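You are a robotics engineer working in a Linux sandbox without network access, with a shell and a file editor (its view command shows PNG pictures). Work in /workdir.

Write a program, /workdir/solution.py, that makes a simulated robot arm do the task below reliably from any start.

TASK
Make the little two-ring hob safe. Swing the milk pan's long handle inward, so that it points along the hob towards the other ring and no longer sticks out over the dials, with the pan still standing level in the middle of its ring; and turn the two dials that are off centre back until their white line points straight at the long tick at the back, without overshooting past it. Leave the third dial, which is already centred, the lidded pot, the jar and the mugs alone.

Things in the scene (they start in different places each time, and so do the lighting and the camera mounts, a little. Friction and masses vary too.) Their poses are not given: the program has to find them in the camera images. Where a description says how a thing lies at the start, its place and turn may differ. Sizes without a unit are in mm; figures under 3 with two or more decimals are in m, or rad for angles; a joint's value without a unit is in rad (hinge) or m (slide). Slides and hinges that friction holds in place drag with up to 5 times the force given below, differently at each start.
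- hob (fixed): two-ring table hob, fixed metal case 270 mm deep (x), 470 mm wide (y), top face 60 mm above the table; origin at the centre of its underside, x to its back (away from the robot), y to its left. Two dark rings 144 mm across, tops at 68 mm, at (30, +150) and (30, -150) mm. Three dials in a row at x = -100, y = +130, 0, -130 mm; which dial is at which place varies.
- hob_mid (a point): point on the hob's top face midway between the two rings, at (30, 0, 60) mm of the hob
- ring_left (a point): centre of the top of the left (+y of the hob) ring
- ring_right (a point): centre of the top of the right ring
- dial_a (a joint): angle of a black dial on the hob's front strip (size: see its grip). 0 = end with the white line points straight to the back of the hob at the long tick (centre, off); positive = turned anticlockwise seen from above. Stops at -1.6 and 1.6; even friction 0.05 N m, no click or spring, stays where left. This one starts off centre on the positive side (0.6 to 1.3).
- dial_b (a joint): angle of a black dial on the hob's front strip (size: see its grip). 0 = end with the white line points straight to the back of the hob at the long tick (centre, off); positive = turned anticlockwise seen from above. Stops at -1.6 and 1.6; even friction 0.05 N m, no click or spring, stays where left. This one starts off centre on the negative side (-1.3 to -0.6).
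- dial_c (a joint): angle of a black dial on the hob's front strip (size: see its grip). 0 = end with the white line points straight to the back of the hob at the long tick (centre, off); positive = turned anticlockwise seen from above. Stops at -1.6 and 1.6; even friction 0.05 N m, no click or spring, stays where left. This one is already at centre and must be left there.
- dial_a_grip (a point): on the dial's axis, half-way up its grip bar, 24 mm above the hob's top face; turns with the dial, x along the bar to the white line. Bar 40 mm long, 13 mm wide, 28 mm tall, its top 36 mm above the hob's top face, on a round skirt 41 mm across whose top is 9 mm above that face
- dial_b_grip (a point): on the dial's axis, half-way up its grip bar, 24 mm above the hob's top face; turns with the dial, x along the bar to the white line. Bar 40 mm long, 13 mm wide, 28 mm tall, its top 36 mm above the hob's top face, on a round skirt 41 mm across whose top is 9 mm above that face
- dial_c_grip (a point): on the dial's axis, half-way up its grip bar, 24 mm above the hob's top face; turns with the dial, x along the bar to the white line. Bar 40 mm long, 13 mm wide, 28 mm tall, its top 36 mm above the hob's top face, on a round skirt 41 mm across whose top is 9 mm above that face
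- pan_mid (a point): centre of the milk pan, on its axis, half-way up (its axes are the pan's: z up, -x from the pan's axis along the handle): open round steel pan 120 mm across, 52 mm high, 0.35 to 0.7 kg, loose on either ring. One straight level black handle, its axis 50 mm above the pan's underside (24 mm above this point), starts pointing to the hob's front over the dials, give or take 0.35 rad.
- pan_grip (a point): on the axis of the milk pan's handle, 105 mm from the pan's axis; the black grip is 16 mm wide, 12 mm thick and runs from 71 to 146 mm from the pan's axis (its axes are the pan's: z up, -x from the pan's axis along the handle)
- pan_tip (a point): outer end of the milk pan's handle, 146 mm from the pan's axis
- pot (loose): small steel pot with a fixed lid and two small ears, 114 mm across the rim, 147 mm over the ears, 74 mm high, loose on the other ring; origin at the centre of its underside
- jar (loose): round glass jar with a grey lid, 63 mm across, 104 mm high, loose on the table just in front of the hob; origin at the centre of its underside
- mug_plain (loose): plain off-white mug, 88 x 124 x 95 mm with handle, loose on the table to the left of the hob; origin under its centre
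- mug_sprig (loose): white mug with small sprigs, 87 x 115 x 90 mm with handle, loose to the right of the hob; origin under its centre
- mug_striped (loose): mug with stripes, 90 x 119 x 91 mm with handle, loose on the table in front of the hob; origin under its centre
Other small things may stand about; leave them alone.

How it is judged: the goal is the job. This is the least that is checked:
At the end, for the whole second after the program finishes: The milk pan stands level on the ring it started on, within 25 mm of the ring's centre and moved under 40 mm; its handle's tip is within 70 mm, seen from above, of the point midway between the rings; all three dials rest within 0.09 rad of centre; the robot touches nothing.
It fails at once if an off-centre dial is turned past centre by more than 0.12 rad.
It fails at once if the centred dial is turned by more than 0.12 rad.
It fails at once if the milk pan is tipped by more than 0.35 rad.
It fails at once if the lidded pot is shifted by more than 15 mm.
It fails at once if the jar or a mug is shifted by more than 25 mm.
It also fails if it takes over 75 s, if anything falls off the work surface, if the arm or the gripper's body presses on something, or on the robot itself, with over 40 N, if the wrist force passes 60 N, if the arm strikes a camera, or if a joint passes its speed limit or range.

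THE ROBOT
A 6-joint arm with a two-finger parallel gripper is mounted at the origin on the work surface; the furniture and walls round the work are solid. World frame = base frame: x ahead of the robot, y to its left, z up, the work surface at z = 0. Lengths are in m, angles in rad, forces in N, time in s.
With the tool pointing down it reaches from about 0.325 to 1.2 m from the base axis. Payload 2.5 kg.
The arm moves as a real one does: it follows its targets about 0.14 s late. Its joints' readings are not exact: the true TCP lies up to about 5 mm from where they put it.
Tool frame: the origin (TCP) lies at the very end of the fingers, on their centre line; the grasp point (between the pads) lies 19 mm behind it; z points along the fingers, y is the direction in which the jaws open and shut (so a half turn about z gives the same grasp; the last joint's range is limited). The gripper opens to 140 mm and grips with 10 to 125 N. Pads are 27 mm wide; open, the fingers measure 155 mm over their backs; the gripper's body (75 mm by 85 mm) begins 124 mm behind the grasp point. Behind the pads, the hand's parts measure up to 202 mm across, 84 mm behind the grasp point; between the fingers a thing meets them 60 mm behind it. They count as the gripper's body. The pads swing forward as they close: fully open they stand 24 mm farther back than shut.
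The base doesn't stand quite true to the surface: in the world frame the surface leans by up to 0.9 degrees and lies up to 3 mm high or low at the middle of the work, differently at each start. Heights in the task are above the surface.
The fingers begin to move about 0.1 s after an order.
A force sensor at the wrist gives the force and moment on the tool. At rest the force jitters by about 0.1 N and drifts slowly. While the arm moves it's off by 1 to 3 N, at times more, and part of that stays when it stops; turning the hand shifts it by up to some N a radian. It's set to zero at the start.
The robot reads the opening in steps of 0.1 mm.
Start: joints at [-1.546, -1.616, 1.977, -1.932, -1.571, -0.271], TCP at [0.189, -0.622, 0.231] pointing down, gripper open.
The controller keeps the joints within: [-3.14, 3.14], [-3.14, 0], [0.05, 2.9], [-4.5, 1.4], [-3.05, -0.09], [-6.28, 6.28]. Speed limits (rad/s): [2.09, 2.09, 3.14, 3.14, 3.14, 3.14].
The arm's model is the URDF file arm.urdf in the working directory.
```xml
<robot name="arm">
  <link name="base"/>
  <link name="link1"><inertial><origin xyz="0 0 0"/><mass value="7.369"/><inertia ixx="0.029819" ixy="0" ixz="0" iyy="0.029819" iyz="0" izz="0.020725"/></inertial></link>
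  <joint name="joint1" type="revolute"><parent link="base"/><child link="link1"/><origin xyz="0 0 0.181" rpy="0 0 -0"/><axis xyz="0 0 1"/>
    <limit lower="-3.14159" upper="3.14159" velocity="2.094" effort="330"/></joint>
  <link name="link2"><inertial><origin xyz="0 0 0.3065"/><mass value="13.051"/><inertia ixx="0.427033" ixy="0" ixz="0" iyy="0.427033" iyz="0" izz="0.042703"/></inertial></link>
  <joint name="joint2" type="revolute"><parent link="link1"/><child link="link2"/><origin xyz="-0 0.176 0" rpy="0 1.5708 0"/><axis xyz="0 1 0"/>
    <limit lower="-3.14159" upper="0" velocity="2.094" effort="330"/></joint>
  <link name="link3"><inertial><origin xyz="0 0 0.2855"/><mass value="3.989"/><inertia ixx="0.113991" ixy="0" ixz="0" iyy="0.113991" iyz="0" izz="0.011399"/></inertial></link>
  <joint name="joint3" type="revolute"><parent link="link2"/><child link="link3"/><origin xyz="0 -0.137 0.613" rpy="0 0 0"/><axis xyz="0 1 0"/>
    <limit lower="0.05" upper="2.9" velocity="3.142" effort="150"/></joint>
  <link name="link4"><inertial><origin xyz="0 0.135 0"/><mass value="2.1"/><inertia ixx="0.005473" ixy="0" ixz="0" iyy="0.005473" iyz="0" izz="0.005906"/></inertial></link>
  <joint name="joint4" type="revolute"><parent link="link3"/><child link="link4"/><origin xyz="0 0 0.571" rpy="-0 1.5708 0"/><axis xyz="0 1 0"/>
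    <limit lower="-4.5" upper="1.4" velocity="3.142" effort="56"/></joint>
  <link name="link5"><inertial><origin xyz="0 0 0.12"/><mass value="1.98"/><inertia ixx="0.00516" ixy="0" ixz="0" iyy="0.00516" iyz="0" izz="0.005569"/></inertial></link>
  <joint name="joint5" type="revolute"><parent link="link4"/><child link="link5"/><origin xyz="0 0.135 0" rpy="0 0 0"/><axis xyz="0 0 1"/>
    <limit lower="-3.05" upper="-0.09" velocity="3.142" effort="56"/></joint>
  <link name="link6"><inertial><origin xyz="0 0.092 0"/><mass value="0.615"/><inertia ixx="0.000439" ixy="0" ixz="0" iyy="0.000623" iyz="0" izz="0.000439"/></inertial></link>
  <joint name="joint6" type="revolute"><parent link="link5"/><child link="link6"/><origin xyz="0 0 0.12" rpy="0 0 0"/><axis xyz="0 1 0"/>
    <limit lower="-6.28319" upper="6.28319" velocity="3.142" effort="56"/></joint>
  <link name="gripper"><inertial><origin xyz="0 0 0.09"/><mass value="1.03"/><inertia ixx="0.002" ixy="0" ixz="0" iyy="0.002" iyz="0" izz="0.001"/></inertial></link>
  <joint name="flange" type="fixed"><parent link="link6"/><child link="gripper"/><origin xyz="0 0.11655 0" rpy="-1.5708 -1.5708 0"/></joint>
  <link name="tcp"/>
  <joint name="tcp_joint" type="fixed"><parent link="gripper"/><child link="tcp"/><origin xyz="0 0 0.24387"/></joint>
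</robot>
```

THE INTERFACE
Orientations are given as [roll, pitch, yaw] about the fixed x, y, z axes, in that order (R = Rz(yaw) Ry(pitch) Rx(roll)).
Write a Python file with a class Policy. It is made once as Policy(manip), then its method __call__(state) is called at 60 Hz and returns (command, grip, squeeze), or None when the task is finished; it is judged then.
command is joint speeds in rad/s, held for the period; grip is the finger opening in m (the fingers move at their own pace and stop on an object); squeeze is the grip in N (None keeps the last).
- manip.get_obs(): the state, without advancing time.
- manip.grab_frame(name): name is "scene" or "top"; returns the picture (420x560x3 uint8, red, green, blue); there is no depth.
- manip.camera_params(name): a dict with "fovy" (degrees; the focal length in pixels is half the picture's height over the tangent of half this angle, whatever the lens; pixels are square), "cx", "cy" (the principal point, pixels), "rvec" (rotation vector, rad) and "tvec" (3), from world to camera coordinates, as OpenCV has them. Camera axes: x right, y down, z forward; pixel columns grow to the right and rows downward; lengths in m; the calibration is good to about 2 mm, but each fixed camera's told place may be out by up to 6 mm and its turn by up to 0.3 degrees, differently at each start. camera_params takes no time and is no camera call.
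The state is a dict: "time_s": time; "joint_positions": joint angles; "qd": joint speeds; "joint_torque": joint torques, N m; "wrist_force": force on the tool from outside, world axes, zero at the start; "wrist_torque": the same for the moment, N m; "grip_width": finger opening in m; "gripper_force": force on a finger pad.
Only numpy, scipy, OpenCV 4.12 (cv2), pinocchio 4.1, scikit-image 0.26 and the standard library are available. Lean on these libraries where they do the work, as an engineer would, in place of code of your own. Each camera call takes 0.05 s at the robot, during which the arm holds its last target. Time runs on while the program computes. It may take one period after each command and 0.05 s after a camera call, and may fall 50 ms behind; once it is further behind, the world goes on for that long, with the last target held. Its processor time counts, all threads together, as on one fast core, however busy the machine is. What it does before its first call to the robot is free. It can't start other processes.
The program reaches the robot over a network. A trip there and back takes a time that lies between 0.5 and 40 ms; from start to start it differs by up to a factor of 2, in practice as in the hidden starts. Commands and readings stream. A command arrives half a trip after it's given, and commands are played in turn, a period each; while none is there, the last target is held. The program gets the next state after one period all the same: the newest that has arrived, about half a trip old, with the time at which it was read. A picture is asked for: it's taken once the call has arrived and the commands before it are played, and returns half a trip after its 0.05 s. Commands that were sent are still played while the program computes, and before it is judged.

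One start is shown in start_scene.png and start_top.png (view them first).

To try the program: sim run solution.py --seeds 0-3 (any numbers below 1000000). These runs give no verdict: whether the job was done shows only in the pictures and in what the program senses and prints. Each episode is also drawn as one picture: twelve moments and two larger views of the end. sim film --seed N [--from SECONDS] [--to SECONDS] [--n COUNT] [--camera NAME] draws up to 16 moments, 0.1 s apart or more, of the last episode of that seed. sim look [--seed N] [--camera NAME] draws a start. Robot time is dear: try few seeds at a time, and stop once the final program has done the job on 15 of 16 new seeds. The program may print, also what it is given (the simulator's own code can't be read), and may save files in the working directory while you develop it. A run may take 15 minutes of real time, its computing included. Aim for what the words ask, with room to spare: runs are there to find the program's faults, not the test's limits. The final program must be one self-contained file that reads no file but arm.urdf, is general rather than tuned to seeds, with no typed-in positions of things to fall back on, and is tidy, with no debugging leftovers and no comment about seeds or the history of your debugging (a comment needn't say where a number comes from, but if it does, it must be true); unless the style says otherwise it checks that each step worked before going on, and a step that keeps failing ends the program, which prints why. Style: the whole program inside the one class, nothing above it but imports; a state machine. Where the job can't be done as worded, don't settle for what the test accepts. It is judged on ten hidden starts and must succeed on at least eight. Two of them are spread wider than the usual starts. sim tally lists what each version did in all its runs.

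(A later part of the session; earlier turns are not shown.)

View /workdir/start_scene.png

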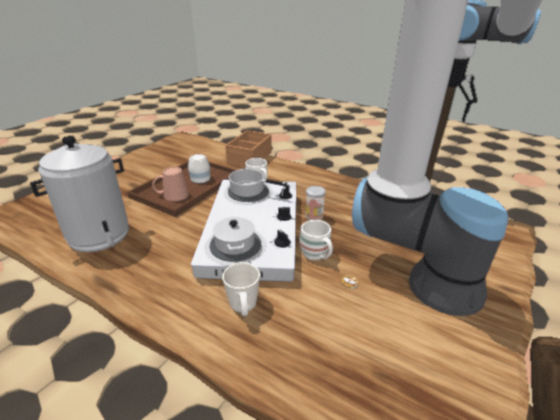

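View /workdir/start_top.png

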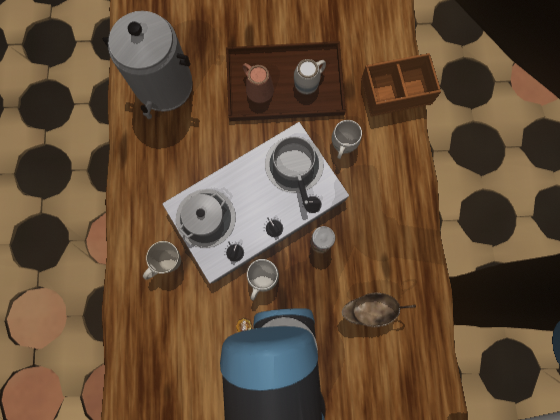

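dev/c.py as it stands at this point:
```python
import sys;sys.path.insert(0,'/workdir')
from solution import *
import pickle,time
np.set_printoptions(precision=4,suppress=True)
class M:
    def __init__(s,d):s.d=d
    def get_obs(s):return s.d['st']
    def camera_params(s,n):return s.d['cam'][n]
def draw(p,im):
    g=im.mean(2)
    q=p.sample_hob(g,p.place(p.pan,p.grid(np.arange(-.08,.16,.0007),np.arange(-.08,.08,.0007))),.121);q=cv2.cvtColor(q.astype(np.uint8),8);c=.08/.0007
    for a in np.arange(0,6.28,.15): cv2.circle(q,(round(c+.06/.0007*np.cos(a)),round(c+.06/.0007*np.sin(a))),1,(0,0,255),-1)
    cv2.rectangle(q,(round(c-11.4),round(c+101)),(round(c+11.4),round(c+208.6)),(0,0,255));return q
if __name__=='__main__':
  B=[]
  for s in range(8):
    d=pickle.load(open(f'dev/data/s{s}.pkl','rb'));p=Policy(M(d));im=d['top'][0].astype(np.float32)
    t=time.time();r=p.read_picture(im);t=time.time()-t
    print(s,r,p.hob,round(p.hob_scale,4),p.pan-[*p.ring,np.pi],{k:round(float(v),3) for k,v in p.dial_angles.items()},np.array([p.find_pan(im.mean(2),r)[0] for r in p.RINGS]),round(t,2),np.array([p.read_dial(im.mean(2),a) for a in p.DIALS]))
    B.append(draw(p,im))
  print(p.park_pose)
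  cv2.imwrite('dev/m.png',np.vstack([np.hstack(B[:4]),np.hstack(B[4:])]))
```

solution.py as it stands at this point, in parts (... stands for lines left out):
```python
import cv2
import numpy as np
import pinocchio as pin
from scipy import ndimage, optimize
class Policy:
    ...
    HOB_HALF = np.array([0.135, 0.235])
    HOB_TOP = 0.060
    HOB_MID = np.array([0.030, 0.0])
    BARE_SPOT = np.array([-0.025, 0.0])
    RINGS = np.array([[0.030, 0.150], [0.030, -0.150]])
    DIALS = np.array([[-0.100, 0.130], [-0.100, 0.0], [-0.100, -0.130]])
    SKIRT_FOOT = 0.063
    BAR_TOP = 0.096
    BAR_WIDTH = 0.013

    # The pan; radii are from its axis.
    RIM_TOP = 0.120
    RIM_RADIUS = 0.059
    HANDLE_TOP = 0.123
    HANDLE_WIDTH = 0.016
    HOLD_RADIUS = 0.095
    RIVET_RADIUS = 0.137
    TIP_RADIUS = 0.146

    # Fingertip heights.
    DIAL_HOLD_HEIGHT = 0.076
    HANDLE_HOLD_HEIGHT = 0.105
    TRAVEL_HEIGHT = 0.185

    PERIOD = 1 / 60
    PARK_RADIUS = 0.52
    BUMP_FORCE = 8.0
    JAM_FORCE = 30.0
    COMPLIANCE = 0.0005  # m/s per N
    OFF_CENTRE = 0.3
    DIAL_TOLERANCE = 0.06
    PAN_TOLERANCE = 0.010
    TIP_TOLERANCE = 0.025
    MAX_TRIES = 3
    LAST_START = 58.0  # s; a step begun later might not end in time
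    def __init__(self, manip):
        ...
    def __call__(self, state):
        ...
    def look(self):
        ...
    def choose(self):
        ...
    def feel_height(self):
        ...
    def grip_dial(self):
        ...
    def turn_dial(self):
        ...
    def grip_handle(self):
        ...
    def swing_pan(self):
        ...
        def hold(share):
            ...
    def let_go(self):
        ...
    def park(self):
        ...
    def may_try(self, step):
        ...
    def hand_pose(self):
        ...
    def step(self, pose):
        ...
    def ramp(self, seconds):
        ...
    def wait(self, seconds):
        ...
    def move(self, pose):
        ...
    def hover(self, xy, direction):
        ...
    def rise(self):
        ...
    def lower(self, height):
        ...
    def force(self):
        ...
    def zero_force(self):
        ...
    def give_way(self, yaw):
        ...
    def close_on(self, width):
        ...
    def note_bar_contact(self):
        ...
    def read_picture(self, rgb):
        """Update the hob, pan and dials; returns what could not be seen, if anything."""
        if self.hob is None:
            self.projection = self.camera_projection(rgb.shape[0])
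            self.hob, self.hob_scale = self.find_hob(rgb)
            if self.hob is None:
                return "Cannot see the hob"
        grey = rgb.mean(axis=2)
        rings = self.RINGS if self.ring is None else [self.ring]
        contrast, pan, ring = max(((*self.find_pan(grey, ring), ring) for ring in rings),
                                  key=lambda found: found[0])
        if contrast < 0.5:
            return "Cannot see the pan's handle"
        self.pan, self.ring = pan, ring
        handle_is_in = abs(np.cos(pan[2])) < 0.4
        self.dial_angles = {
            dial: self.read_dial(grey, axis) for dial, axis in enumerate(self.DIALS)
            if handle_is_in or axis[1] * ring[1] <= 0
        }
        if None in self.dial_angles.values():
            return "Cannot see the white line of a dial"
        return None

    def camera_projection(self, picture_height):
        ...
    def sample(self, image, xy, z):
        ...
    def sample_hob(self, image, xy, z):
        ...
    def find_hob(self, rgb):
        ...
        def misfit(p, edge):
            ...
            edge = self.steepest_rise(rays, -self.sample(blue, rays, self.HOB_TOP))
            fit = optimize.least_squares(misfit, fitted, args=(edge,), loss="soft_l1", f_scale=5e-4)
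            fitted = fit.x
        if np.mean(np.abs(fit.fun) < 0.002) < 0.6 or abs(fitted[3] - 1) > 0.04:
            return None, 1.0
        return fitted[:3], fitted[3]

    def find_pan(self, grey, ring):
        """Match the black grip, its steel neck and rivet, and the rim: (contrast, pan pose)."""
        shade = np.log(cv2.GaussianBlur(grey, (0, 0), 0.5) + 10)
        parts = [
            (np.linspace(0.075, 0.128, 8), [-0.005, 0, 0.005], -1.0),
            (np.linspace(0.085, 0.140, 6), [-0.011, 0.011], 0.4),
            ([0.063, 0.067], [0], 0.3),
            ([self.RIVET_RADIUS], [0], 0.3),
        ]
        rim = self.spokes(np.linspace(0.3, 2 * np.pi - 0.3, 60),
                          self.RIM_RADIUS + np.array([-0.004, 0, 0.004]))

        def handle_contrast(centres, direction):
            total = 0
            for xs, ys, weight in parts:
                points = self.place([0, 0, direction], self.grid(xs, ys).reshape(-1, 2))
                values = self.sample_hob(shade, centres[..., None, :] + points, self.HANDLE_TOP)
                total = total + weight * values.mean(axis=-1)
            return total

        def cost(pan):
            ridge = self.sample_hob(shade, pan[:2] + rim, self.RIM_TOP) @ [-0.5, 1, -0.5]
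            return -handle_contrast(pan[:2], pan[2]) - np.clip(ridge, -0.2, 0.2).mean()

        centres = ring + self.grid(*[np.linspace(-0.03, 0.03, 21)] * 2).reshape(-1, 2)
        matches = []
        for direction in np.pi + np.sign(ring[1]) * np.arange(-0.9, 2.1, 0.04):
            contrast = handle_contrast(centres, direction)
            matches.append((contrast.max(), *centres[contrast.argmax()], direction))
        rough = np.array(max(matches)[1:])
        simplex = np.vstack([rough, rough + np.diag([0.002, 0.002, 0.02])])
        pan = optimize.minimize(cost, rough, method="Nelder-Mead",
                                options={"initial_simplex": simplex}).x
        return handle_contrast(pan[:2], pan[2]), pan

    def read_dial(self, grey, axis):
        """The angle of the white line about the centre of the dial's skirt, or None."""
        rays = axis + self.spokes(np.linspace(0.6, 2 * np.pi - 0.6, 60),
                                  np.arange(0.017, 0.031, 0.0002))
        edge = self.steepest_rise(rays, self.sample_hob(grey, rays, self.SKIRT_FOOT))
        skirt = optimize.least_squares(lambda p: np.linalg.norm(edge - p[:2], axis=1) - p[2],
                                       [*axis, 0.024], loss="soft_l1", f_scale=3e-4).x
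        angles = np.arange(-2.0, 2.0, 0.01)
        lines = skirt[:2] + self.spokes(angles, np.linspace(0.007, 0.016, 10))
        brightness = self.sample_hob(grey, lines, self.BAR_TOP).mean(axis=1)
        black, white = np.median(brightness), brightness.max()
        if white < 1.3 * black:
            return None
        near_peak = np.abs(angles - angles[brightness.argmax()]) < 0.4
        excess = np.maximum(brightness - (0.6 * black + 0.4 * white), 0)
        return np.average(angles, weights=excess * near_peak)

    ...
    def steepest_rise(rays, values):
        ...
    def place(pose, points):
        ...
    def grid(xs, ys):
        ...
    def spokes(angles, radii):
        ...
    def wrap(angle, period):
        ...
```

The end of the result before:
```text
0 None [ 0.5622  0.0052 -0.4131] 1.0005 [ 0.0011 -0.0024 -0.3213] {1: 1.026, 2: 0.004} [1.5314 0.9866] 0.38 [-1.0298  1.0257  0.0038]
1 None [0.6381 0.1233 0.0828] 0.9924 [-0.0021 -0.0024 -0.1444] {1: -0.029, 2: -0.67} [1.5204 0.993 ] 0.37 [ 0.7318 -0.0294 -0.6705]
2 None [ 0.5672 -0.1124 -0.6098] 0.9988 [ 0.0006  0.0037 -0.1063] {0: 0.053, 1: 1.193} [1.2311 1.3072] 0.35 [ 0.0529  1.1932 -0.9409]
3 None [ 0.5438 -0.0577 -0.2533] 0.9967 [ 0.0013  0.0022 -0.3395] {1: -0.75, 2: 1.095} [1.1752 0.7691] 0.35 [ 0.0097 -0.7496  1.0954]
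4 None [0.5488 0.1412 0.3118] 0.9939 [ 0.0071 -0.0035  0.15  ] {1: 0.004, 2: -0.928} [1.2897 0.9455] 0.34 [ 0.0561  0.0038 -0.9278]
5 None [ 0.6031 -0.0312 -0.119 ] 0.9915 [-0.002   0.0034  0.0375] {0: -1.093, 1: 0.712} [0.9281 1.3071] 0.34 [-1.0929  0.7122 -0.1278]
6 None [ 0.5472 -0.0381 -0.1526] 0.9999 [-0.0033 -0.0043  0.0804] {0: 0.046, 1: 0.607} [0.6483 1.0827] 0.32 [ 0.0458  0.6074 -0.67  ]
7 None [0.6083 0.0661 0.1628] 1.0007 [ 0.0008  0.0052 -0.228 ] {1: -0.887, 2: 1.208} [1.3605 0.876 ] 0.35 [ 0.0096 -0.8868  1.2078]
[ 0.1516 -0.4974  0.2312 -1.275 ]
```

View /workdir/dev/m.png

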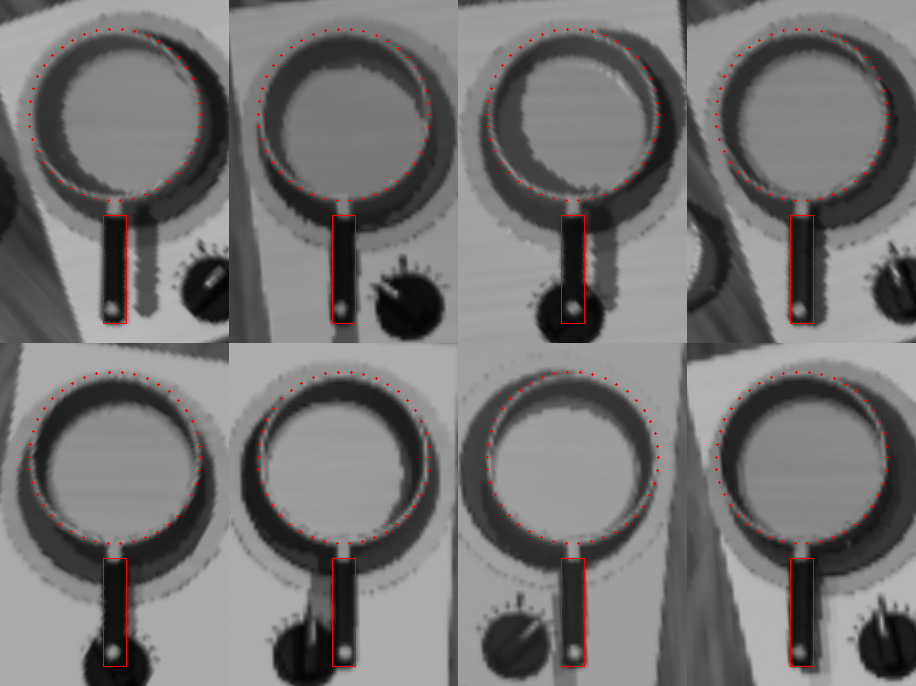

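```bash
cd /workdir; python3 - <<'E'
s=open('solution.py').read()
s=s.replace('''        rings = self.RINGS if self.ring is None else [self.ring]
        contrast, pan, ring = max(((*self.find_pan(grey, ring), ring) for ring in rings),
                                  key=lambda found: found[0])
        if contrast < 0.5:
            return "Cannot see the pan's handle"
        self.pan, self.ring = pan, ring
        handle_is_in = abs(np.cos(pan[2])) < 0.4
''','''        if self.ring is None:
            self.ring = min(self.RINGS, key=lambda ring: self.knob_contrast(grey, ring))
        self.pan = self.find_pan(grey)
        if self.pan is None:
            return "Cannot see the pan's handle"
        handle_is_in = abs(np.cos(self.pan[2])) < 0.4
''').replace("axis[1] * ring[1] <= 0","axis[1] * self.ring[1] <= 0")
a=s.index("    def find_pan");b=s.index("    def read_dial")
s=s[:a]+'''    def knob_contrast(self, grey, ring):
        """How clearly the pot lid's black knob shows above a ring."""
        centres = ring + self.grid(*[np.linspace(-0.024, 0.024, 17)] * 2).reshape(-1, 1, 1, 2)
        circles = self.spokes(np.arange(16) * np.pi / 8, np.array([0.006, 0.024]))
        values = self.sample_hob(grey, centres + circles, self.KNOB_TOP)
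        return np.max(values[..., 1].min(axis=1) - values[..., 0].max(axis=1))

    def find_pan(self, grey):
        """The pan's pose from its rim, black grip, steel neck and rivet, or None."""
        shade = np.log(cv2.GaussianBlur(grey, (0, 0), 0.5) + 10)
        rim = self.spokes(np.arange(60) * np.pi / 30, self.RIM_RADIUS + np.r_[-0.004, 0, 0.004])

        def rim_contrast(centres):
            values = self.sample_hob(shade, centres[..., None, None, :] + rim, self.RIM_TOP)
            return 2 * np.clip(values @ [-0.5, 1, -0.5], -0.2, 0.2).mean(axis=-1)

        def handle_contrast(centres, direction):
            def patch(xs, ys):
                points = self.place([0, 0, direction], self.grid(xs, ys).reshape(-1, 2))
                return self.sample_hob(shade, centres[..., None, :] + points, self.HANDLE_TOP)

            grip = patch(np.linspace(0.076, 0.127, 8), [-0.004, 0, 0.004])
            flanks = patch(np.linspace(0.085, 0.140, 6), [-0.011, 0.011])
            steel = patch([0.063, 0.067, 0.136, 0.138], [0])
            return 0.4 * flanks.mean(-1) + 0.6 * steel.mean(-1) - grip.mean(-1) - grip.std(-1)

        centres = self.ring + self.grid(*[np.linspace(-0.027, 0.027, 19)] * 2).reshape(-1, 2)
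        rims = rim_contrast(centres)
        matches = []
        for direction in np.pi + np.sign(self.ring[1]) * np.arange(-0.9, 2.1, 0.03):
            score = rims + handle_contrast(centres, direction)
            matches.append((score.max(), *centres[score.argmax()], direction))
        rough = np.array(max(matches)[1:])
        simplex = np.vstack([rough, rough + np.diag([0.002, 0.002, 0.02])])
        pan = optimize.minimize(lambda p: -rim_contrast(p[:2]) - handle_contrast(p[:2], p[2]),
                                rough, method="Nelder-Mead", options={"initial_simplex": simplex}).x
        return pan if handle_contrast(pan[:2], pan[2]) > 0.5 else None

'''+s[b:]
s=s.replace("    RIVET_RADIUS = 0.137\n","").replace("    BAR_WIDTH = 0.013\n","    BAR_WIDTH = 0.013\n    KNOB_TOP = 0.142\n")
open('solution.py','w').write(s)
c=open('dev/c.py').read().replace("p.find_pan(im.mean(2),r)[0]","p.knob_contrast(im.mean(2),r)");open('dev/c.py','w').write(c)
E
python3 dev/c.py
cat > dev/tail.py <<'E'

_P=Policy
import pickle
class Policy(_P):
    def __init__(s,m):
        s.log=[];s.pics=[];super().__init__(m);s.last=None;s.st0=s.obs
    def read_picture(s,rgb):
        s.pics.append(rgb.astype(np.uint8));return super().read_picture(rgb)
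    def __call__(s,st):
        r=super().__call__(st)
        g=s.state;n=[]
        while g is not None: n.append(g.__name__);g=g.gi_yieldfrom
        s.log.append(('/'.join(n),st['time_s'],s.target.copy(),s.hand_pose(),s.force().copy(),st['wrist_torque'],st['grip_width'],s.opening,st['gripper_force']))
        if n[:1]!=s.last:
            s.last=n[:1]
            if n[:1] in(['let_go'],['turn_dial'],['swing_pan']):print(f"{st['time_s']:.1f}",n[0],s.job,'w',st['grip_width'],'F',s.force().round(1),'off',(s.plane_offset*1000).round(1),round(s.height_offset*1000,1))
        if r is None:
            k='%06d'%(abs(s.projection.sum()*1e4)%1e6);print('KEY',k)
            c=np.array(s.bar_contacts).reshape(-1,3);print('resid',((c[:,:2]@s.plane_offset-c[:,2])*1000).round(1))
            pk={}
            for l in s.log: a=l[0].split('/')[0];pk[a]=max(pk.get(a,0),round(float(np.linalg.norm(l[4])),1))
            print(pk)
            pickle.dump({'log':s.log,'top':s.pics,'st':s.st0,'cam':{'top':s.manip.camera_params('top')}},open(f'/workdir/dev/data/r{k}.pkl','wb'))
        return r
E
cat solution.py dev/tail.py > dev/logged.py; time sim run dev/logged.py --seeds 0
```

```text
0 None [ 0.5622  0.0052 -0.4131] 1.0005 [ 0.001  -0.002  -0.3144] {1: 1.026, 2: 0.004} [ -1.7267 101.332 ] 0.24 [-1.0298  1.0257  0.0038]
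1 None [0.6381 0.1233 0.0828] 0.9924 [-0.0026 -0.0023 -0.1441] {1: -0.029, 2: -0.67} [ -0.6591 100.4553] 0.24 [ 0.7318 -0.0294 -0.6705]
2 None [ 0.5672 -0.1124 -0.6098] 0.9988 [ 0.0006  0.0036 -0.1027] {0: 0.053, 1: 1.193} [104.8659  -3.1332] 0.23 [ 0.0529  1.1932 -0.9409]
3 None [ 0.5438 -0.0577 -0.2533] 0.9967 [ 0.0013  0.0025 -0.3431] {1: -0.75, 2: 1.095} [-1.629  80.6703] 0.23 [ 0.0097 -0.7496  1.0954]
4 None [0.5488 0.1412 0.3118] 0.9939 [ 0.0064 -0.0032  0.1487] {1: 0.004, 2: -0.928} [ -2.3104 114.5544] 0.24 [ 0.0561  0.0038 -0.9278]
5 None [ 0.6031 -0.0312 -0.119 ] 0.9915 [-0.0026  0.0033  0.033 ] {0: -1.093, 1: 0.712} [111.2294  -3.6731] 0.24 [-1.0929  0.7122 -0.1278]
6 None [ 0.5472 -0.0381 -0.1526] 0.9999 [-0.0033 -0.0042  0.0812] {0: 0.046, 1: 0.607} [100.7514  -0.8748] 0.24 [ 0.0458  0.6074 -0.67  ]
7 None [0.6083 0.0661 0.1628] 1.0007 [ 0.0016  0.0059 -0.2228] {1: -0.887, 2: 1.208} [-2.0972 98.5415] 0.24 [ 0.0096 -0.8868  1.2078]
[ 0.1516 -0.4974  0.2312 -1.275 ]
seed 0: ran (47.99 s, 0.42 s of it while the program computed)
  peaks (forces smoothed over 0.04 s; joint_speed as a share of its limit): {'wrist_N': 27.26, 'joint_speed': 0.52}
  printed:
    Seen: dial 1 at +1.026 rad, dial 2 at +0.003 rad; pan 2 mm from its ring's centre, handle tip 237 mm from the hob's middle
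    13.6 turn_dial 1 w 0.010605 F [ 1.1 -0.6  3.3] off [-3.1  4.4] 1.2
    17.1 let_go 1 w 0.010605 F [-0.   0.3  4.2] off [-8.5  0.5] 1.2
    24.5 swing_pan pan w 0.013545 F [-0.1 -0.1  2.6] off [-8.5  0.5] 1.2
    28.9 let_go pan w 0.013545 F [ -2.4 -12.6   0.6] off [-8.5  0.5] 1.2
    Seen: dial 0 at -1.029 rad, dial 1 at +0.008 rad, dial 2 at +0.004 rad; pan 2 mm from its ring's centre, handle tip 4 mm from the hob's middle
    38.9 turn_dial 0 w 0.010605 F [1.2 0.6 1.8] off [-9.1  0.5] 1.2
    42.4 let_go 0 w 0.010605 F [-0.3 -0.1 -5.9] off [-9.2  0.2] 1.2
    Seen: dial 0 at +0.037 rad, dial 1 at +0.004 rad, dial 2 at +0.001 rad; pan 2 mm from its ring's centre, handle tip 4 mm from the hob's middle
    Done: the hob is safe
    KEY 146496
    resid [-0.   0.5  0.1  0.5]
    {'look': 4.5, 'choose': 13.3, 'feel_height': 24.1, 'grip_dial': 28.0, 'turn_dial': 9.1, 'let_go': 14.0, 'grip_handle': 13.0, 'swing_pan': 13.6, 'park': 14.3, '': 1.6}
seed 0 drawn, picture: /workdir/pics/film_9_0.png
1 run

real	0m35.761s
user	0m0.020s
sys	0m0.008s
```

View /workdir/pics/film_9_0.png

```bash
cd /workdir; cat > dev/l.py <<'E'
import pickle,sys,numpy as np
np.set_printoptions(precision=1,suppress=True,floatmode='fixed')
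L=pickle.load(open(f'dev/data/r{sys.argv[1]}.pkl','rb'))['log']
a,b,n=map(float,sys.argv[2:5])
for l in [l for l in L if a<=l[1]<=b][::int(n)]: print(l[0][-12:],'%.2f'%l[1],l[2][:3]*1000,(l[3]-l[2])[:3]*1000,'%.3f'%l[3][3],'F',l[4],'Tz %.2f w %.1f/%.1f g %.0f'%(l[5][2],l[6]*1000,l[7]*1000,l[8]))
E
python3 dev/l.py 146496 7.6 8.4 2;python3 dev/l.py 146496 11 18 7; python3 dev/l.py 146496 23.5 30 18
```

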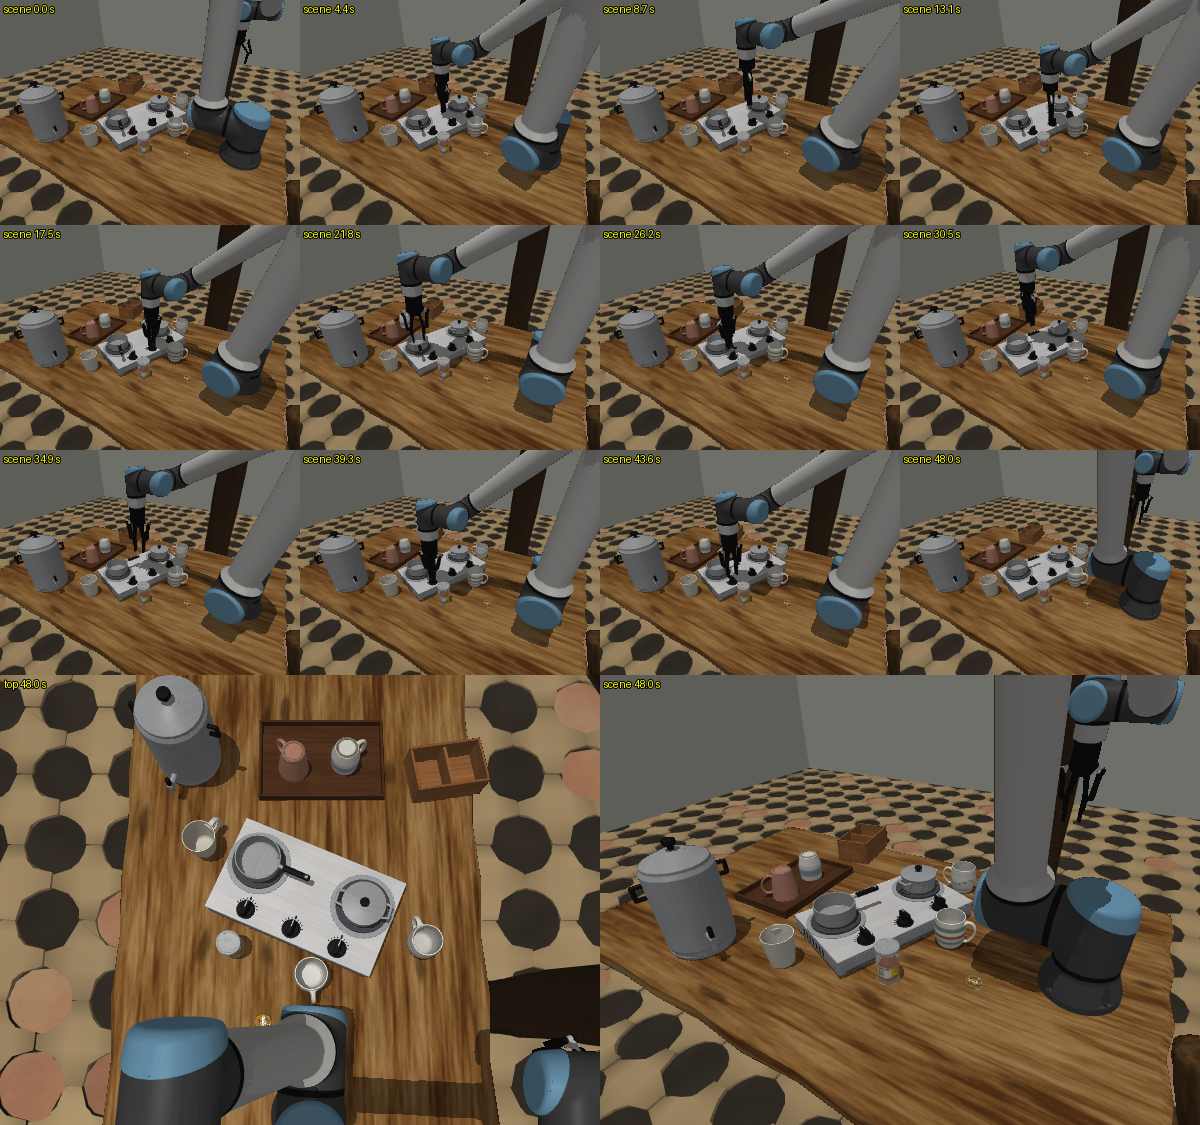

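```text
ht/rise/move 7.60 [539.3  15.2  94.8] [ -0.3   0.1 -27.1] -1.984 F [ 0.1  0.2 -2.2] Tz -0.00 w 0.0/0.0 g 0
ht/rise/move 7.63 [539.3  15.2 103.1] [ -0.4   0.1 -31.5] -1.984 F [-0.3  0.1 -2.0] Tz 0.00 w 0.0/0.0 g 0
ht/rise/move 7.67 [539.3  15.2 111.9] [ -0.4   0.1 -35.2] -1.984 F [-0.6  0.3 -2.5] Tz 0.00 w 0.0/0.0 g 0
ht/rise/move 7.70 [539.3  15.2 120.9] [ -0.3   0.1 -38.3] -1.984 F [-0.2  0.5 -2.2] Tz 0.02 w 0.0/0.0 g 0
ht/rise/move 7.73 [539.3  15.2 129.9] [ -0.2   0.1 -40.5] -1.984 F [-0.3  0.9 -1.1] Tz 0.01 w 0.0/0.0 g 0
ht/rise/move 7.77 [539.3  15.2 138.8] [ -0.1   0.0 -41.9] -1.984 F [-0.4  0.5 -1.1] Tz 0.01 w 0.0/0.0 g 0
ht/rise/move 7.80 [539.3  15.2 147.3] [  0.0  -0.0 -42.4] -1.984 F [ 0.3  0.7 -0.7] Tz 0.01 w 0.0/0.0 g 0
ht/rise/move 7.83 [539.3  15.2 155.4] [  0.1  -0.0 -42.0] -1.984 F [ 0.2  0.7 -0.4] Tz 0.01 w 0.0/0.0 g 0
ht/rise/move 7.87 [539.3  15.2 162.7] [  0.2  -0.1 -40.7] -1.984 F [0.3 0.2 0.2] Tz 0.01 w 0.0/0.0 g 0
ht/rise/move 7.90 [539.3  15.2 169.2] [  0.3  -0.1 -38.5] -1.984 F [0.0 1.1 0.6] Tz 0.01 w 0.0/0.0 g 0
ht/rise/move 7.93 [539.3  15.2 174.7] [  0.4  -0.1 -35.6] -1.984 F [-0.1  1.7  0.9] Tz 0.02 w 0.0/0.0 g 0
ht/rise/move 7.97 [539.3  15.2 179.1] [  0.5  -0.1 -31.8] -1.984 F [-0.0  0.2  0.7] Tz 0.01 w 0.0/0.0 g 0
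ht/rise/move 8.00 [539.3  15.2 182.4] [  0.5  -0.1 -27.4] -1.984 F [-0.7 -0.1  0.7] Tz -0.01 w 0.0/0.0 g 0
ht/rise/move 8.03 [539.3  15.2 184.3] [  0.6  -0.2 -22.4] -1.984 F [-0.0 -0.5  0.5] Tz 0.00 w 0.0/0.0 g 0
ht/rise/move 8.07 [539.3  15.2 185.0] [  0.6  -0.2 -16.9] -1.984 F [-0.5  0.8  1.1] Tz 0.02 w 0.0/0.0 g 0
l/hover/move 8.10 [539.2  15.3 185.0] [  0.7  -0.2 -11.7] -1.984 F [0.2 0.3 1.7] Tz 0.01 w 0.0/54.0 g 0
l/hover/move 8.13 [538.5  15.7 185.0] [ 1.4 -0.6 -7.6] -1.984 F [-0.2 -0.2  1.2] Tz 0.02 w 0.0/54.0 g 0
l/hover/move 8.17 [537.1  16.4 185.0] [ 2.8 -1.3 -4.6] -1.984 F [-0.5 -0.0  1.4] Tz 0.01 w 0.0/54.0 g 0
l/hover/move 8.20 [535.0  17.4 185.0] [ 4.8 -2.3 -2.6] -1.984 F [0.0 0.0 1.0] Tz 0.01 w 0.0/54.0 g 0
l/hover/move 8.23 [532.2  18.8 185.0] [ 7.2 -3.5 -1.5] -1.987 F [ 0.5 -0.2  0.9] Tz 0.01 w 2.3/54.0 g 0
l/hover/move 8.27 [528.9  20.4 185.0] [ 9.8 -4.8 -0.8] -1.992 F [ 0.9 -0.2  0.1] Tz 0.01 w 9.9/54.0 g 0
l/hover/move 8.30 [525.1  22.3 185.0] [12.4 -6.1 -0.4] -2.001 F [ 1.4 -0.7  0.0] Tz 0.01 w 18.2/54.0 g 0
l/hover/move 8.33 [520.9  24.3 185.0] [15.0 -7.3 -0.2] -2.015 F [ 1.3 -1.7  0.4] Tz 0.01 w 26.5/54.0 g 0
l/hover/move 8.37 [516.3  26.5 185.0] [17.3 -8.3 -0.1] -2.033 F [ 0.8 -1.6 -0.3] Tz 0.01 w 34.9/54.0 g 0
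l/hover/move 8.40 [511.4  28.7 185.0] [19.3 -9.2 -0.1] -2.055 F [ 1.2 -1.1  0.6] Tz 0.04 w 43.2/54.0 g 0
ial/close_on 11.00 [470.6  45.4  77.2] [ 0.0 -0.0  0.0] -2.529 F [ 0.2 -0.0 -0.1] Tz 0.05 w 51.8/47.6 g 0
ial/close_on 11.12 [470.6  45.3  77.2] [0.0 0.0 0.0] -2.529 F [-0.1 -0.1  0.1] Tz 0.03 w 48.3/44.1 g 0
ial/close_on 11.23 [470.6  45.3  77.2] [ 0.0 -0.0  0.0] -2.529 F [0.1 0.1 0.1] Tz 0.03 w 44.8/40.7 g 0
ial/close_on 11.35 [470.6  45.3  77.2] [0.0 0.0 0.0] -2.529 F [-0.0 -0.0  0.1] Tz 0.04 w 41.4/37.2 g 0
ial/close_on 11.47 [470.6  45.3  77.2] [0.0 0.0 0.0] -2.529 F [-0.2 -0.0  0.1] Tz 0.04 w 37.9/33.8 g 0
ial/close_on 11.58 [470.6  45.3  77.2] [ 0.0 -0.0  0.0] -2.529 F [ 0.1 -0.2  0.1] Tz 0.04 w 34.5/30.3 g 0
ial/close_on 11.70 [470.6  45.3  77.2] [0.0 0.0 0.0] -2.529 F [-0.0 -0.1 -0.1] Tz 0.02 w 31.1/26.9 g 0
ial/close_on 11.82 [470.6  45.3  77.2] [0.0 0.0 0.0] -2.529 F [ 0.1 -0.2 -0.1] Tz 0.04 w 27.6/23.5 g 0
ial/close_on 11.93 [470.6  45.3  77.2] [0.0 0.0 0.0] -2.529 F [ 0.1 -0.1  0.1] Tz 0.04 w 24.2/20.0 g 0
ial/close_on 12.05 [470.2  45.7  77.2] [ 0.1  0.1 -0.0] -2.529 F [-13.6  12.0  19.5] Tz -0.04 w 21.1/19.3 g 9
ial/close_on 12.17 [469.4  46.5  77.2] [ 0.6 -0.1  0.0] -2.529 F [-13.2  12.7  19.4] Tz -0.07 w 19.7/19.3 g 9
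ial/close_on 12.28 [468.9  47.0  77.2] [ 0.6 -0.3  0.1] -2.529 F [-4.4  7.4  7.9] Tz -0.04 w 19.5/19.2 g 4
ial/close_on 12.40 [468.8  47.3  77.2] [ 0.4 -0.2  0.1] -2.529 F [0.3 2.8 0.8] Tz 0.00 w 19.3/17.5 g 1
ial/close_on 12.52 [468.8  47.5  77.2] [ 0.1 -0.1  0.1] -2.529 F [-2.3  5.0  4.8] Tz -0.02 w 18.1/15.2 g 3
ial/close_on 12.63 [468.4  48.0  77.2] [ 0.3 -0.0  0.0] -2.529 F [-11.1  11.1  17.1] Tz -0.06 w 15.9/15.0 g 8
ial/close_on 12.75 [467.8  48.6  77.2] [ 0.5 -0.2  0.0] -2.529 F [-7.8  7.9 12.1] Tz -0.04 w 15.2/15.0 g 6
ial/close_on 12.87 [467.6  48.9  77.2] [ 0.4 -0.2  0.1] -2.529 F [-1.4  3.8  3.9] Tz -0.02 w 15.0/13.8 g 2
ial/close_on 12.98 [467.5  49.1  77.2] [ 0.2 -0.1  0.1] -2.529 F [-0.8  3.9  3.7] Tz 0.00 w 14.3/11.4 g 2
ial/close_on 13.10 [467.3  49.5  77.2] [ 0.2 -0.0  0.1] -2.529 F [-6.3  6.6 12.1] Tz -0.07 w 12.4/0.0 g 15
ial/close_on 13.22 [466.9  49.8  77.2] [ 0.6 -0.2  0.3] -2.529 F [-5.4  3.4 11.5] Tz -0.06 w 10.6/0.0 g 50
ial/close_on 13.33 [466.8  49.9  77.2] [ 0.6 -0.2  0.3] -2.529 F [-0.2  0.3  4.8] Tz -0.02 w 10.6/0.0 g 50
ial/close_on 13.45 [466.9  49.8  77.2] [ 0.4 -0.1  0.4] -2.529 F [ 2.3 -0.9  1.9] Tz 0.01 w 10.6/0.0 g 50
ial/close_on 13.57 [467.0  49.8  77.2] [ 0.3 -0.1  0.3] -2.529 F [ 1.6 -0.8  2.5] Tz -0.01 w 10.6/0.0 g 50
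turn_dial 13.68 [467.0  49.7  77.2] [ 0.3 -0.1  0.3] -2.529 F [ 0.3 -0.2  4.5] Tz -0.01 w 10.6/0.0 g 50
turn_dial 13.80 [467.0  49.7  77.2] [ 0.4 -0.1  0.3] -2.530 F [-0.9 -0.4  5.6] Tz 0.09 w 10.6/0.0 g 50
turn_dial 13.92 [467.0  49.7  77.2] [ 0.4 -0.1  0.3] -2.538 F [-0.5 -0.8  4.6] Tz 0.10 w 10.6/0.0 g 50
turn_dial 14.03 [467.0  49.6  77.2] [ 0.4 -0.1  0.3] -2.553 F [ 1.1 -1.4  3.0] Tz 0.11 w 10.6/0.0 g 50
turn_dial 14.15 [467.1  49.5  77.2] [ 0.3 -0.1  0.4] -2.575 F [ 2.2 -2.1  1.6] Tz 0.10 w 10.6/0.0 g 50
turn_dial 14.27 [467.2  49.3  77.2] [ 0.3 -0.0  0.4] -2.606 F [ 2.2 -3.9  1.3] Tz 0.13 w 10.6/0.0 g 50
turn_dial 14.38 [467.4  49.1  77.2] [0.3 0.0 0.4] -2.643 F [ 2.3 -4.7  1.5] Tz 0.12 w 10.6/0.0 g 50
turn_dial 14.50 [467.5  48.8  77.2] [0.3 0.0 0.3] -2.687 F [ 2.2 -4.4  2.0] Tz 0.11 w 10.6/0.0 g 50
turn_dial 14.62 [467.6  48.5  77.2] [0.3 0.1 0.4] -2.736 F [ 1.9 -5.7  1.7] Tz 0.12 w 10.6/0.0 g 50
turn_dial 14.73 [467.7  48.2  77.2] [0.3 0.1 0.4] -2.791 F [ 1.8 -6.4  1.8] Tz 0.16 w 10.6/0.0 g 50
turn_dial 14.85 [467.8  47.8  77.2] [0.3 0.2 0.4] -2.849 F [ 1.5 -6.9  1.4] Tz 0.14 w 10.6/0.0 g 50
turn_dial 14.97 [467.9  47.4  77.2] [0.3 0.2 0.3] -2.911 F [ 1.2 -7.2  2.1] Tz 0.14 w 10.6/0.0 g 50
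turn_dial 15.08 [468.0  46.9  77.2] [0.3 0.2 0.3] -2.974 F [ 0.8 -6.9  2.3] Tz 0.13 w 10.6/0.0 g 50
turn_dial 15.20 [468.0  46.5  77.2] [0.4 0.3 0.3] -3.039 F [ 0.7 -8.0  2.6] Tz 0.15 w 10.6/0.0 g 50
turn_dial 15.32 [468.0  46.1  77.2] [0.4 0.3 0.3] -3.104 F [-0.1 -8.0  2.8] Tz 0.16 w 10.6/0.0 g 50
turn_dial 15.43 [468.0  45.6  77.2] [0.4 0.4 0.3] 3.115 F [-0.4 -7.9  3.6] Tz 0.17 w 10.6/0.0 g 50
turn_dial 15.55 [468.0  45.1  77.2] [0.4 0.4 0.3] 3.054 F [-1.3 -8.1  3.9] Tz 0.15 w 10.6/0.0 g 50
turn_dial 15.67 [467.9  44.7  77.2] [0.4 0.4 0.3] 2.995 F [-0.9 -6.9  4.2] Tz 0.16 w 10.6/0.0 g 50
turn_dial 15.78 [467.8  44.3  77.2] [0.4 0.4 0.3] 2.940 F [-1.5 -5.9  5.0] Tz 0.15 w 10.6/0.0 g 50
turn_dial 15.90 [467.7  44.0  77.2] [0.5 0.5 0.3] 2.890 F [-2.0 -5.5  5.2] Tz 0.15 w 10.6/0.0 g 50
turn_dial 16.02 [467.6  43.7  77.2] [0.5 0.5 0.3] 2.846 F [-2.3 -5.3  5.3] Tz 0.16 w 10.6/0.0 g 50
turn_dial 16.13 [467.5  43.4  77.2] [0.5 0.5 0.3] 2.808 F [-1.8 -4.5  4.8] Tz 0.16 w 10.6/0.0 g 50
turn_dial 16.25 [467.4  43.2  77.2] [0.5 0.5 0.3] 2.777 F [-1.3 -3.8  4.9] Tz 0.16 w 10.6/0.0 g 50
turn_dial 16.37 [467.3  43.0  77.2] [0.5 0.5 0.3] 2.754 F [-1.2 -2.9  4.8] Tz 0.16 w 10.6/0.0 g 50
turn_dial 16.48 [467.3  42.9  77.2] [0.5 0.5 0.3] 2.739 F [-0.3 -1.6  4.2] Tz 0.16 w 10.6/0.0 g 50
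turn_dial 16.60 [467.3  42.8  77.2] [0.5 0.5 0.3] 2.731 F [ 0.1 -0.6  4.1] Tz 0.15 w 10.6/0.0 g 50
turn_dial 16.72 [467.3  42.8  77.2] [0.5 0.5 0.3] 2.729 F [0.2 0.3 4.0] Tz 0.13 w 10.6/0.0 g 50
turn_dial 16.83 [467.3  42.8  77.2] [0.5 0.4 0.3] 2.729 F [0.1 0.3 3.8] Tz 0.13 w 10.6/0.0 g 50
turn_dial 16.95 [467.3  42.8  77.2] [0.5 0.4 0.3] 2.729 F [0.1 0.1 4.1] Tz 0.13 w 10.6/0.0 g 50
turn_dial 17.07 [467.3  42.8  77.2] [0.5 0.4 0.3] 2.729 F [-0.1  0.0  4.1] Tz 0.14 w 10.6/0.0 g 50
let_go 17.18 [467.3  42.8  77.2] [0.5 0.4 0.3] 2.729 F [-0.2  0.1  4.2] Tz 0.16 w 10.6/2.7 g 50
let_go 17.30 [467.3  42.8  77.2] [0.5 0.4 0.3] 2.729 F [-0.3  0.0  4.3] Tz 0.15 w 10.6/11.5 g 50
let_go 17.42 [467.3  42.8  77.2] [0.5 0.5 0.3] 2.729 F [-0.2  0.1  4.1] Tz 0.13 w 10.6/23.5 g 50
let_go 17.53 [467.3  42.8  77.2] [0.1 0.0 0.1] 2.729 F [-2.9 -7.6 -0.7] Tz 0.13 w 21.0/34.1 g 0
let_go 17.65 [467.3  42.8  77.2] [ 0.0 -0.0  0.0] 2.729 F [-3.0 -7.8 -0.4] Tz 0.12 w 32.2/39.7 g 0
let_go/wait 17.77 [467.3  42.8  77.2] [ 0.0 -0.0  0.0] 2.728 F [-3.2 -7.7 -0.3] Tz 0.11 w 39.1/40.0 g 0
let_go/wait 17.88 [467.3  42.8  77.2] [ 0.0 -0.0  0.0] 2.728 F [-3.2 -7.6 -0.3] Tz 0.12 w 40.0/40.0 g 0
go/rise/move 18.00 [467.3  42.8  79.9] [ 0.0  0.0 -2.6] 2.729 F [-2.9 -7.5 -0.1] Tz 0.11 w 40.0/40.0 g 0
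dle/close_on 23.50 [570.6 192.0 106.2] [0.0 0.0 0.0] -0.727 F [ 0.1 -0.1  0.1] Tz 0.02 w 29.0/24.8 g 0
dle/close_on 23.80 [570.6 192.0 106.2] [ 0.0 -0.0 -0.0] -0.727 F [-0.0 -0.1  0.2] Tz 0.03 w 20.1/15.9 g 0
dle/close_on 24.10 [570.5 191.9 106.2] [0.3 0.0 0.2] -0.727 F [-0.5 -0.2  3.0] Tz 0.02 w 13.7/0.0 g 50
dle/close_on 24.40 [570.5 191.9 106.2] [0.2 0.0 0.2] -0.727 F [ 0.3 -0.2  2.2] Tz 0.01 w 13.5/0.0 g 49
swing_pan 24.70 [569.8 191.2 106.2] [0.9 0.7 0.2] -0.726 F [0.0 0.3 2.1] Tz 0.00 w 13.5/0.0 g 49
swing_pan 25.00 [566.4 187.1 106.2] [2.4 2.6 0.2] -0.695 F [0.1 0.5 1.6] Tz 0.06 w 13.5/0.0 g 49
swing_pan 25.30 [560.9 179.3 106.2] [3.4 4.7 0.2] -0.617 F [-0.5 -0.1  1.3] Tz 0.04 w 13.5/0.0 g 49
swing_pan 25.60 [554.6 167.6 106.2] [3.5 6.8 0.1] -0.497 F [-1.1 -1.5 -0.4] Tz 0.01 w 13.5/0.0 g 49
swing_pan 25.90 [549.2 152.1 106.2] [ 2.8  8.7 -0.0] -0.340 F [-2.2 -1.9 -1.4] Tz -0.04 w 13.5/0.0 g 49
swing_pan 26.20 [546.5 133.8 106.2] [ 1.2 10.2  0.0] -0.153 F [-3.7 -3.8 -2.0] Tz -0.03 w 13.5/0.0 g 49
swing_pan 26.50 [547.8 114.0 106.2] [-1.0 10.8  0.0] 0.052 F [-4.1 -4.3 -0.5] Tz -0.02 w 13.5/0.0 g 49
swing_pan 26.80 [553.2  94.7 106.2] [-3.3 10.3  0.1] 0.265 F [-5.2 -6.5 -0.5] Tz -0.00 w 13.5/0.0 g 49
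swing_pan 27.10 [562.3  77.7 106.2] [-5.1  9.0  0.1] 0.476 F [-3.7 -7.8 -0.6] Tz -0.01 w 13.5/0.0 g 49
swing_pan 27.40 [573.4  64.2 106.2] [-6.0  7.0  0.1] 0.674 F [-4.3 -9.5  0.1] Tz -0.01 w 13.5/0.0 g 49
swing_pan 27.70 [584.6  54.6 106.2] [-5.8  4.9  0.1] 0.848 F [ -3.9 -10.8  -0.1] Tz -0.00 w 13.5/0.0 g 49
swing_pan 28.00 [594.1  48.4 106.2] [-4.7  3.0  0.1] 0.989 F [ -3.1 -11.7   0.5] Tz -0.00 w 13.5/0.0 g 49
swing_pan 28.30 [600.6  45.1 106.2] [-2.9  1.6  0.2] 1.090 F [ -3.0 -12.0   0.7] Tz -0.02 w 13.5/0.0 g 49
swing_pan 28.60 [603.2  44.0 106.2] [-0.8  0.4  0.2] 1.146 F [ -2.2 -12.7   0.3] Tz -0.02 w 13.5/0.0 g 49
ing_pan/wait 28.90 [603.2  44.0 106.2] [0.2 0.0 0.2] 1.157 F [ -2.5 -12.8   0.8] Tz -0.03 w 13.5/0.0 g 49
let_go 29.20 [603.2  44.0 106.2] [ 0.2 -0.0  0.2] 1.158 F [ -2.4 -12.7   0.8] Tz -0.03 w 13.5/16.5 g 49
let_go 29.50 [603.2  44.0 106.2] [-0.0  0.0 -0.0] 1.158 F [ -3.7 -12.3   0.1] Tz 0.14 w 32.2/39.7 g 0
go/rise/move 29.80 [603.2  44.0 106.4] [ 0.0  0.0 -0.2] 1.158 F [ -3.8 -12.7   0.1] Tz 0.14 w 40.0/40.0 g 0
```

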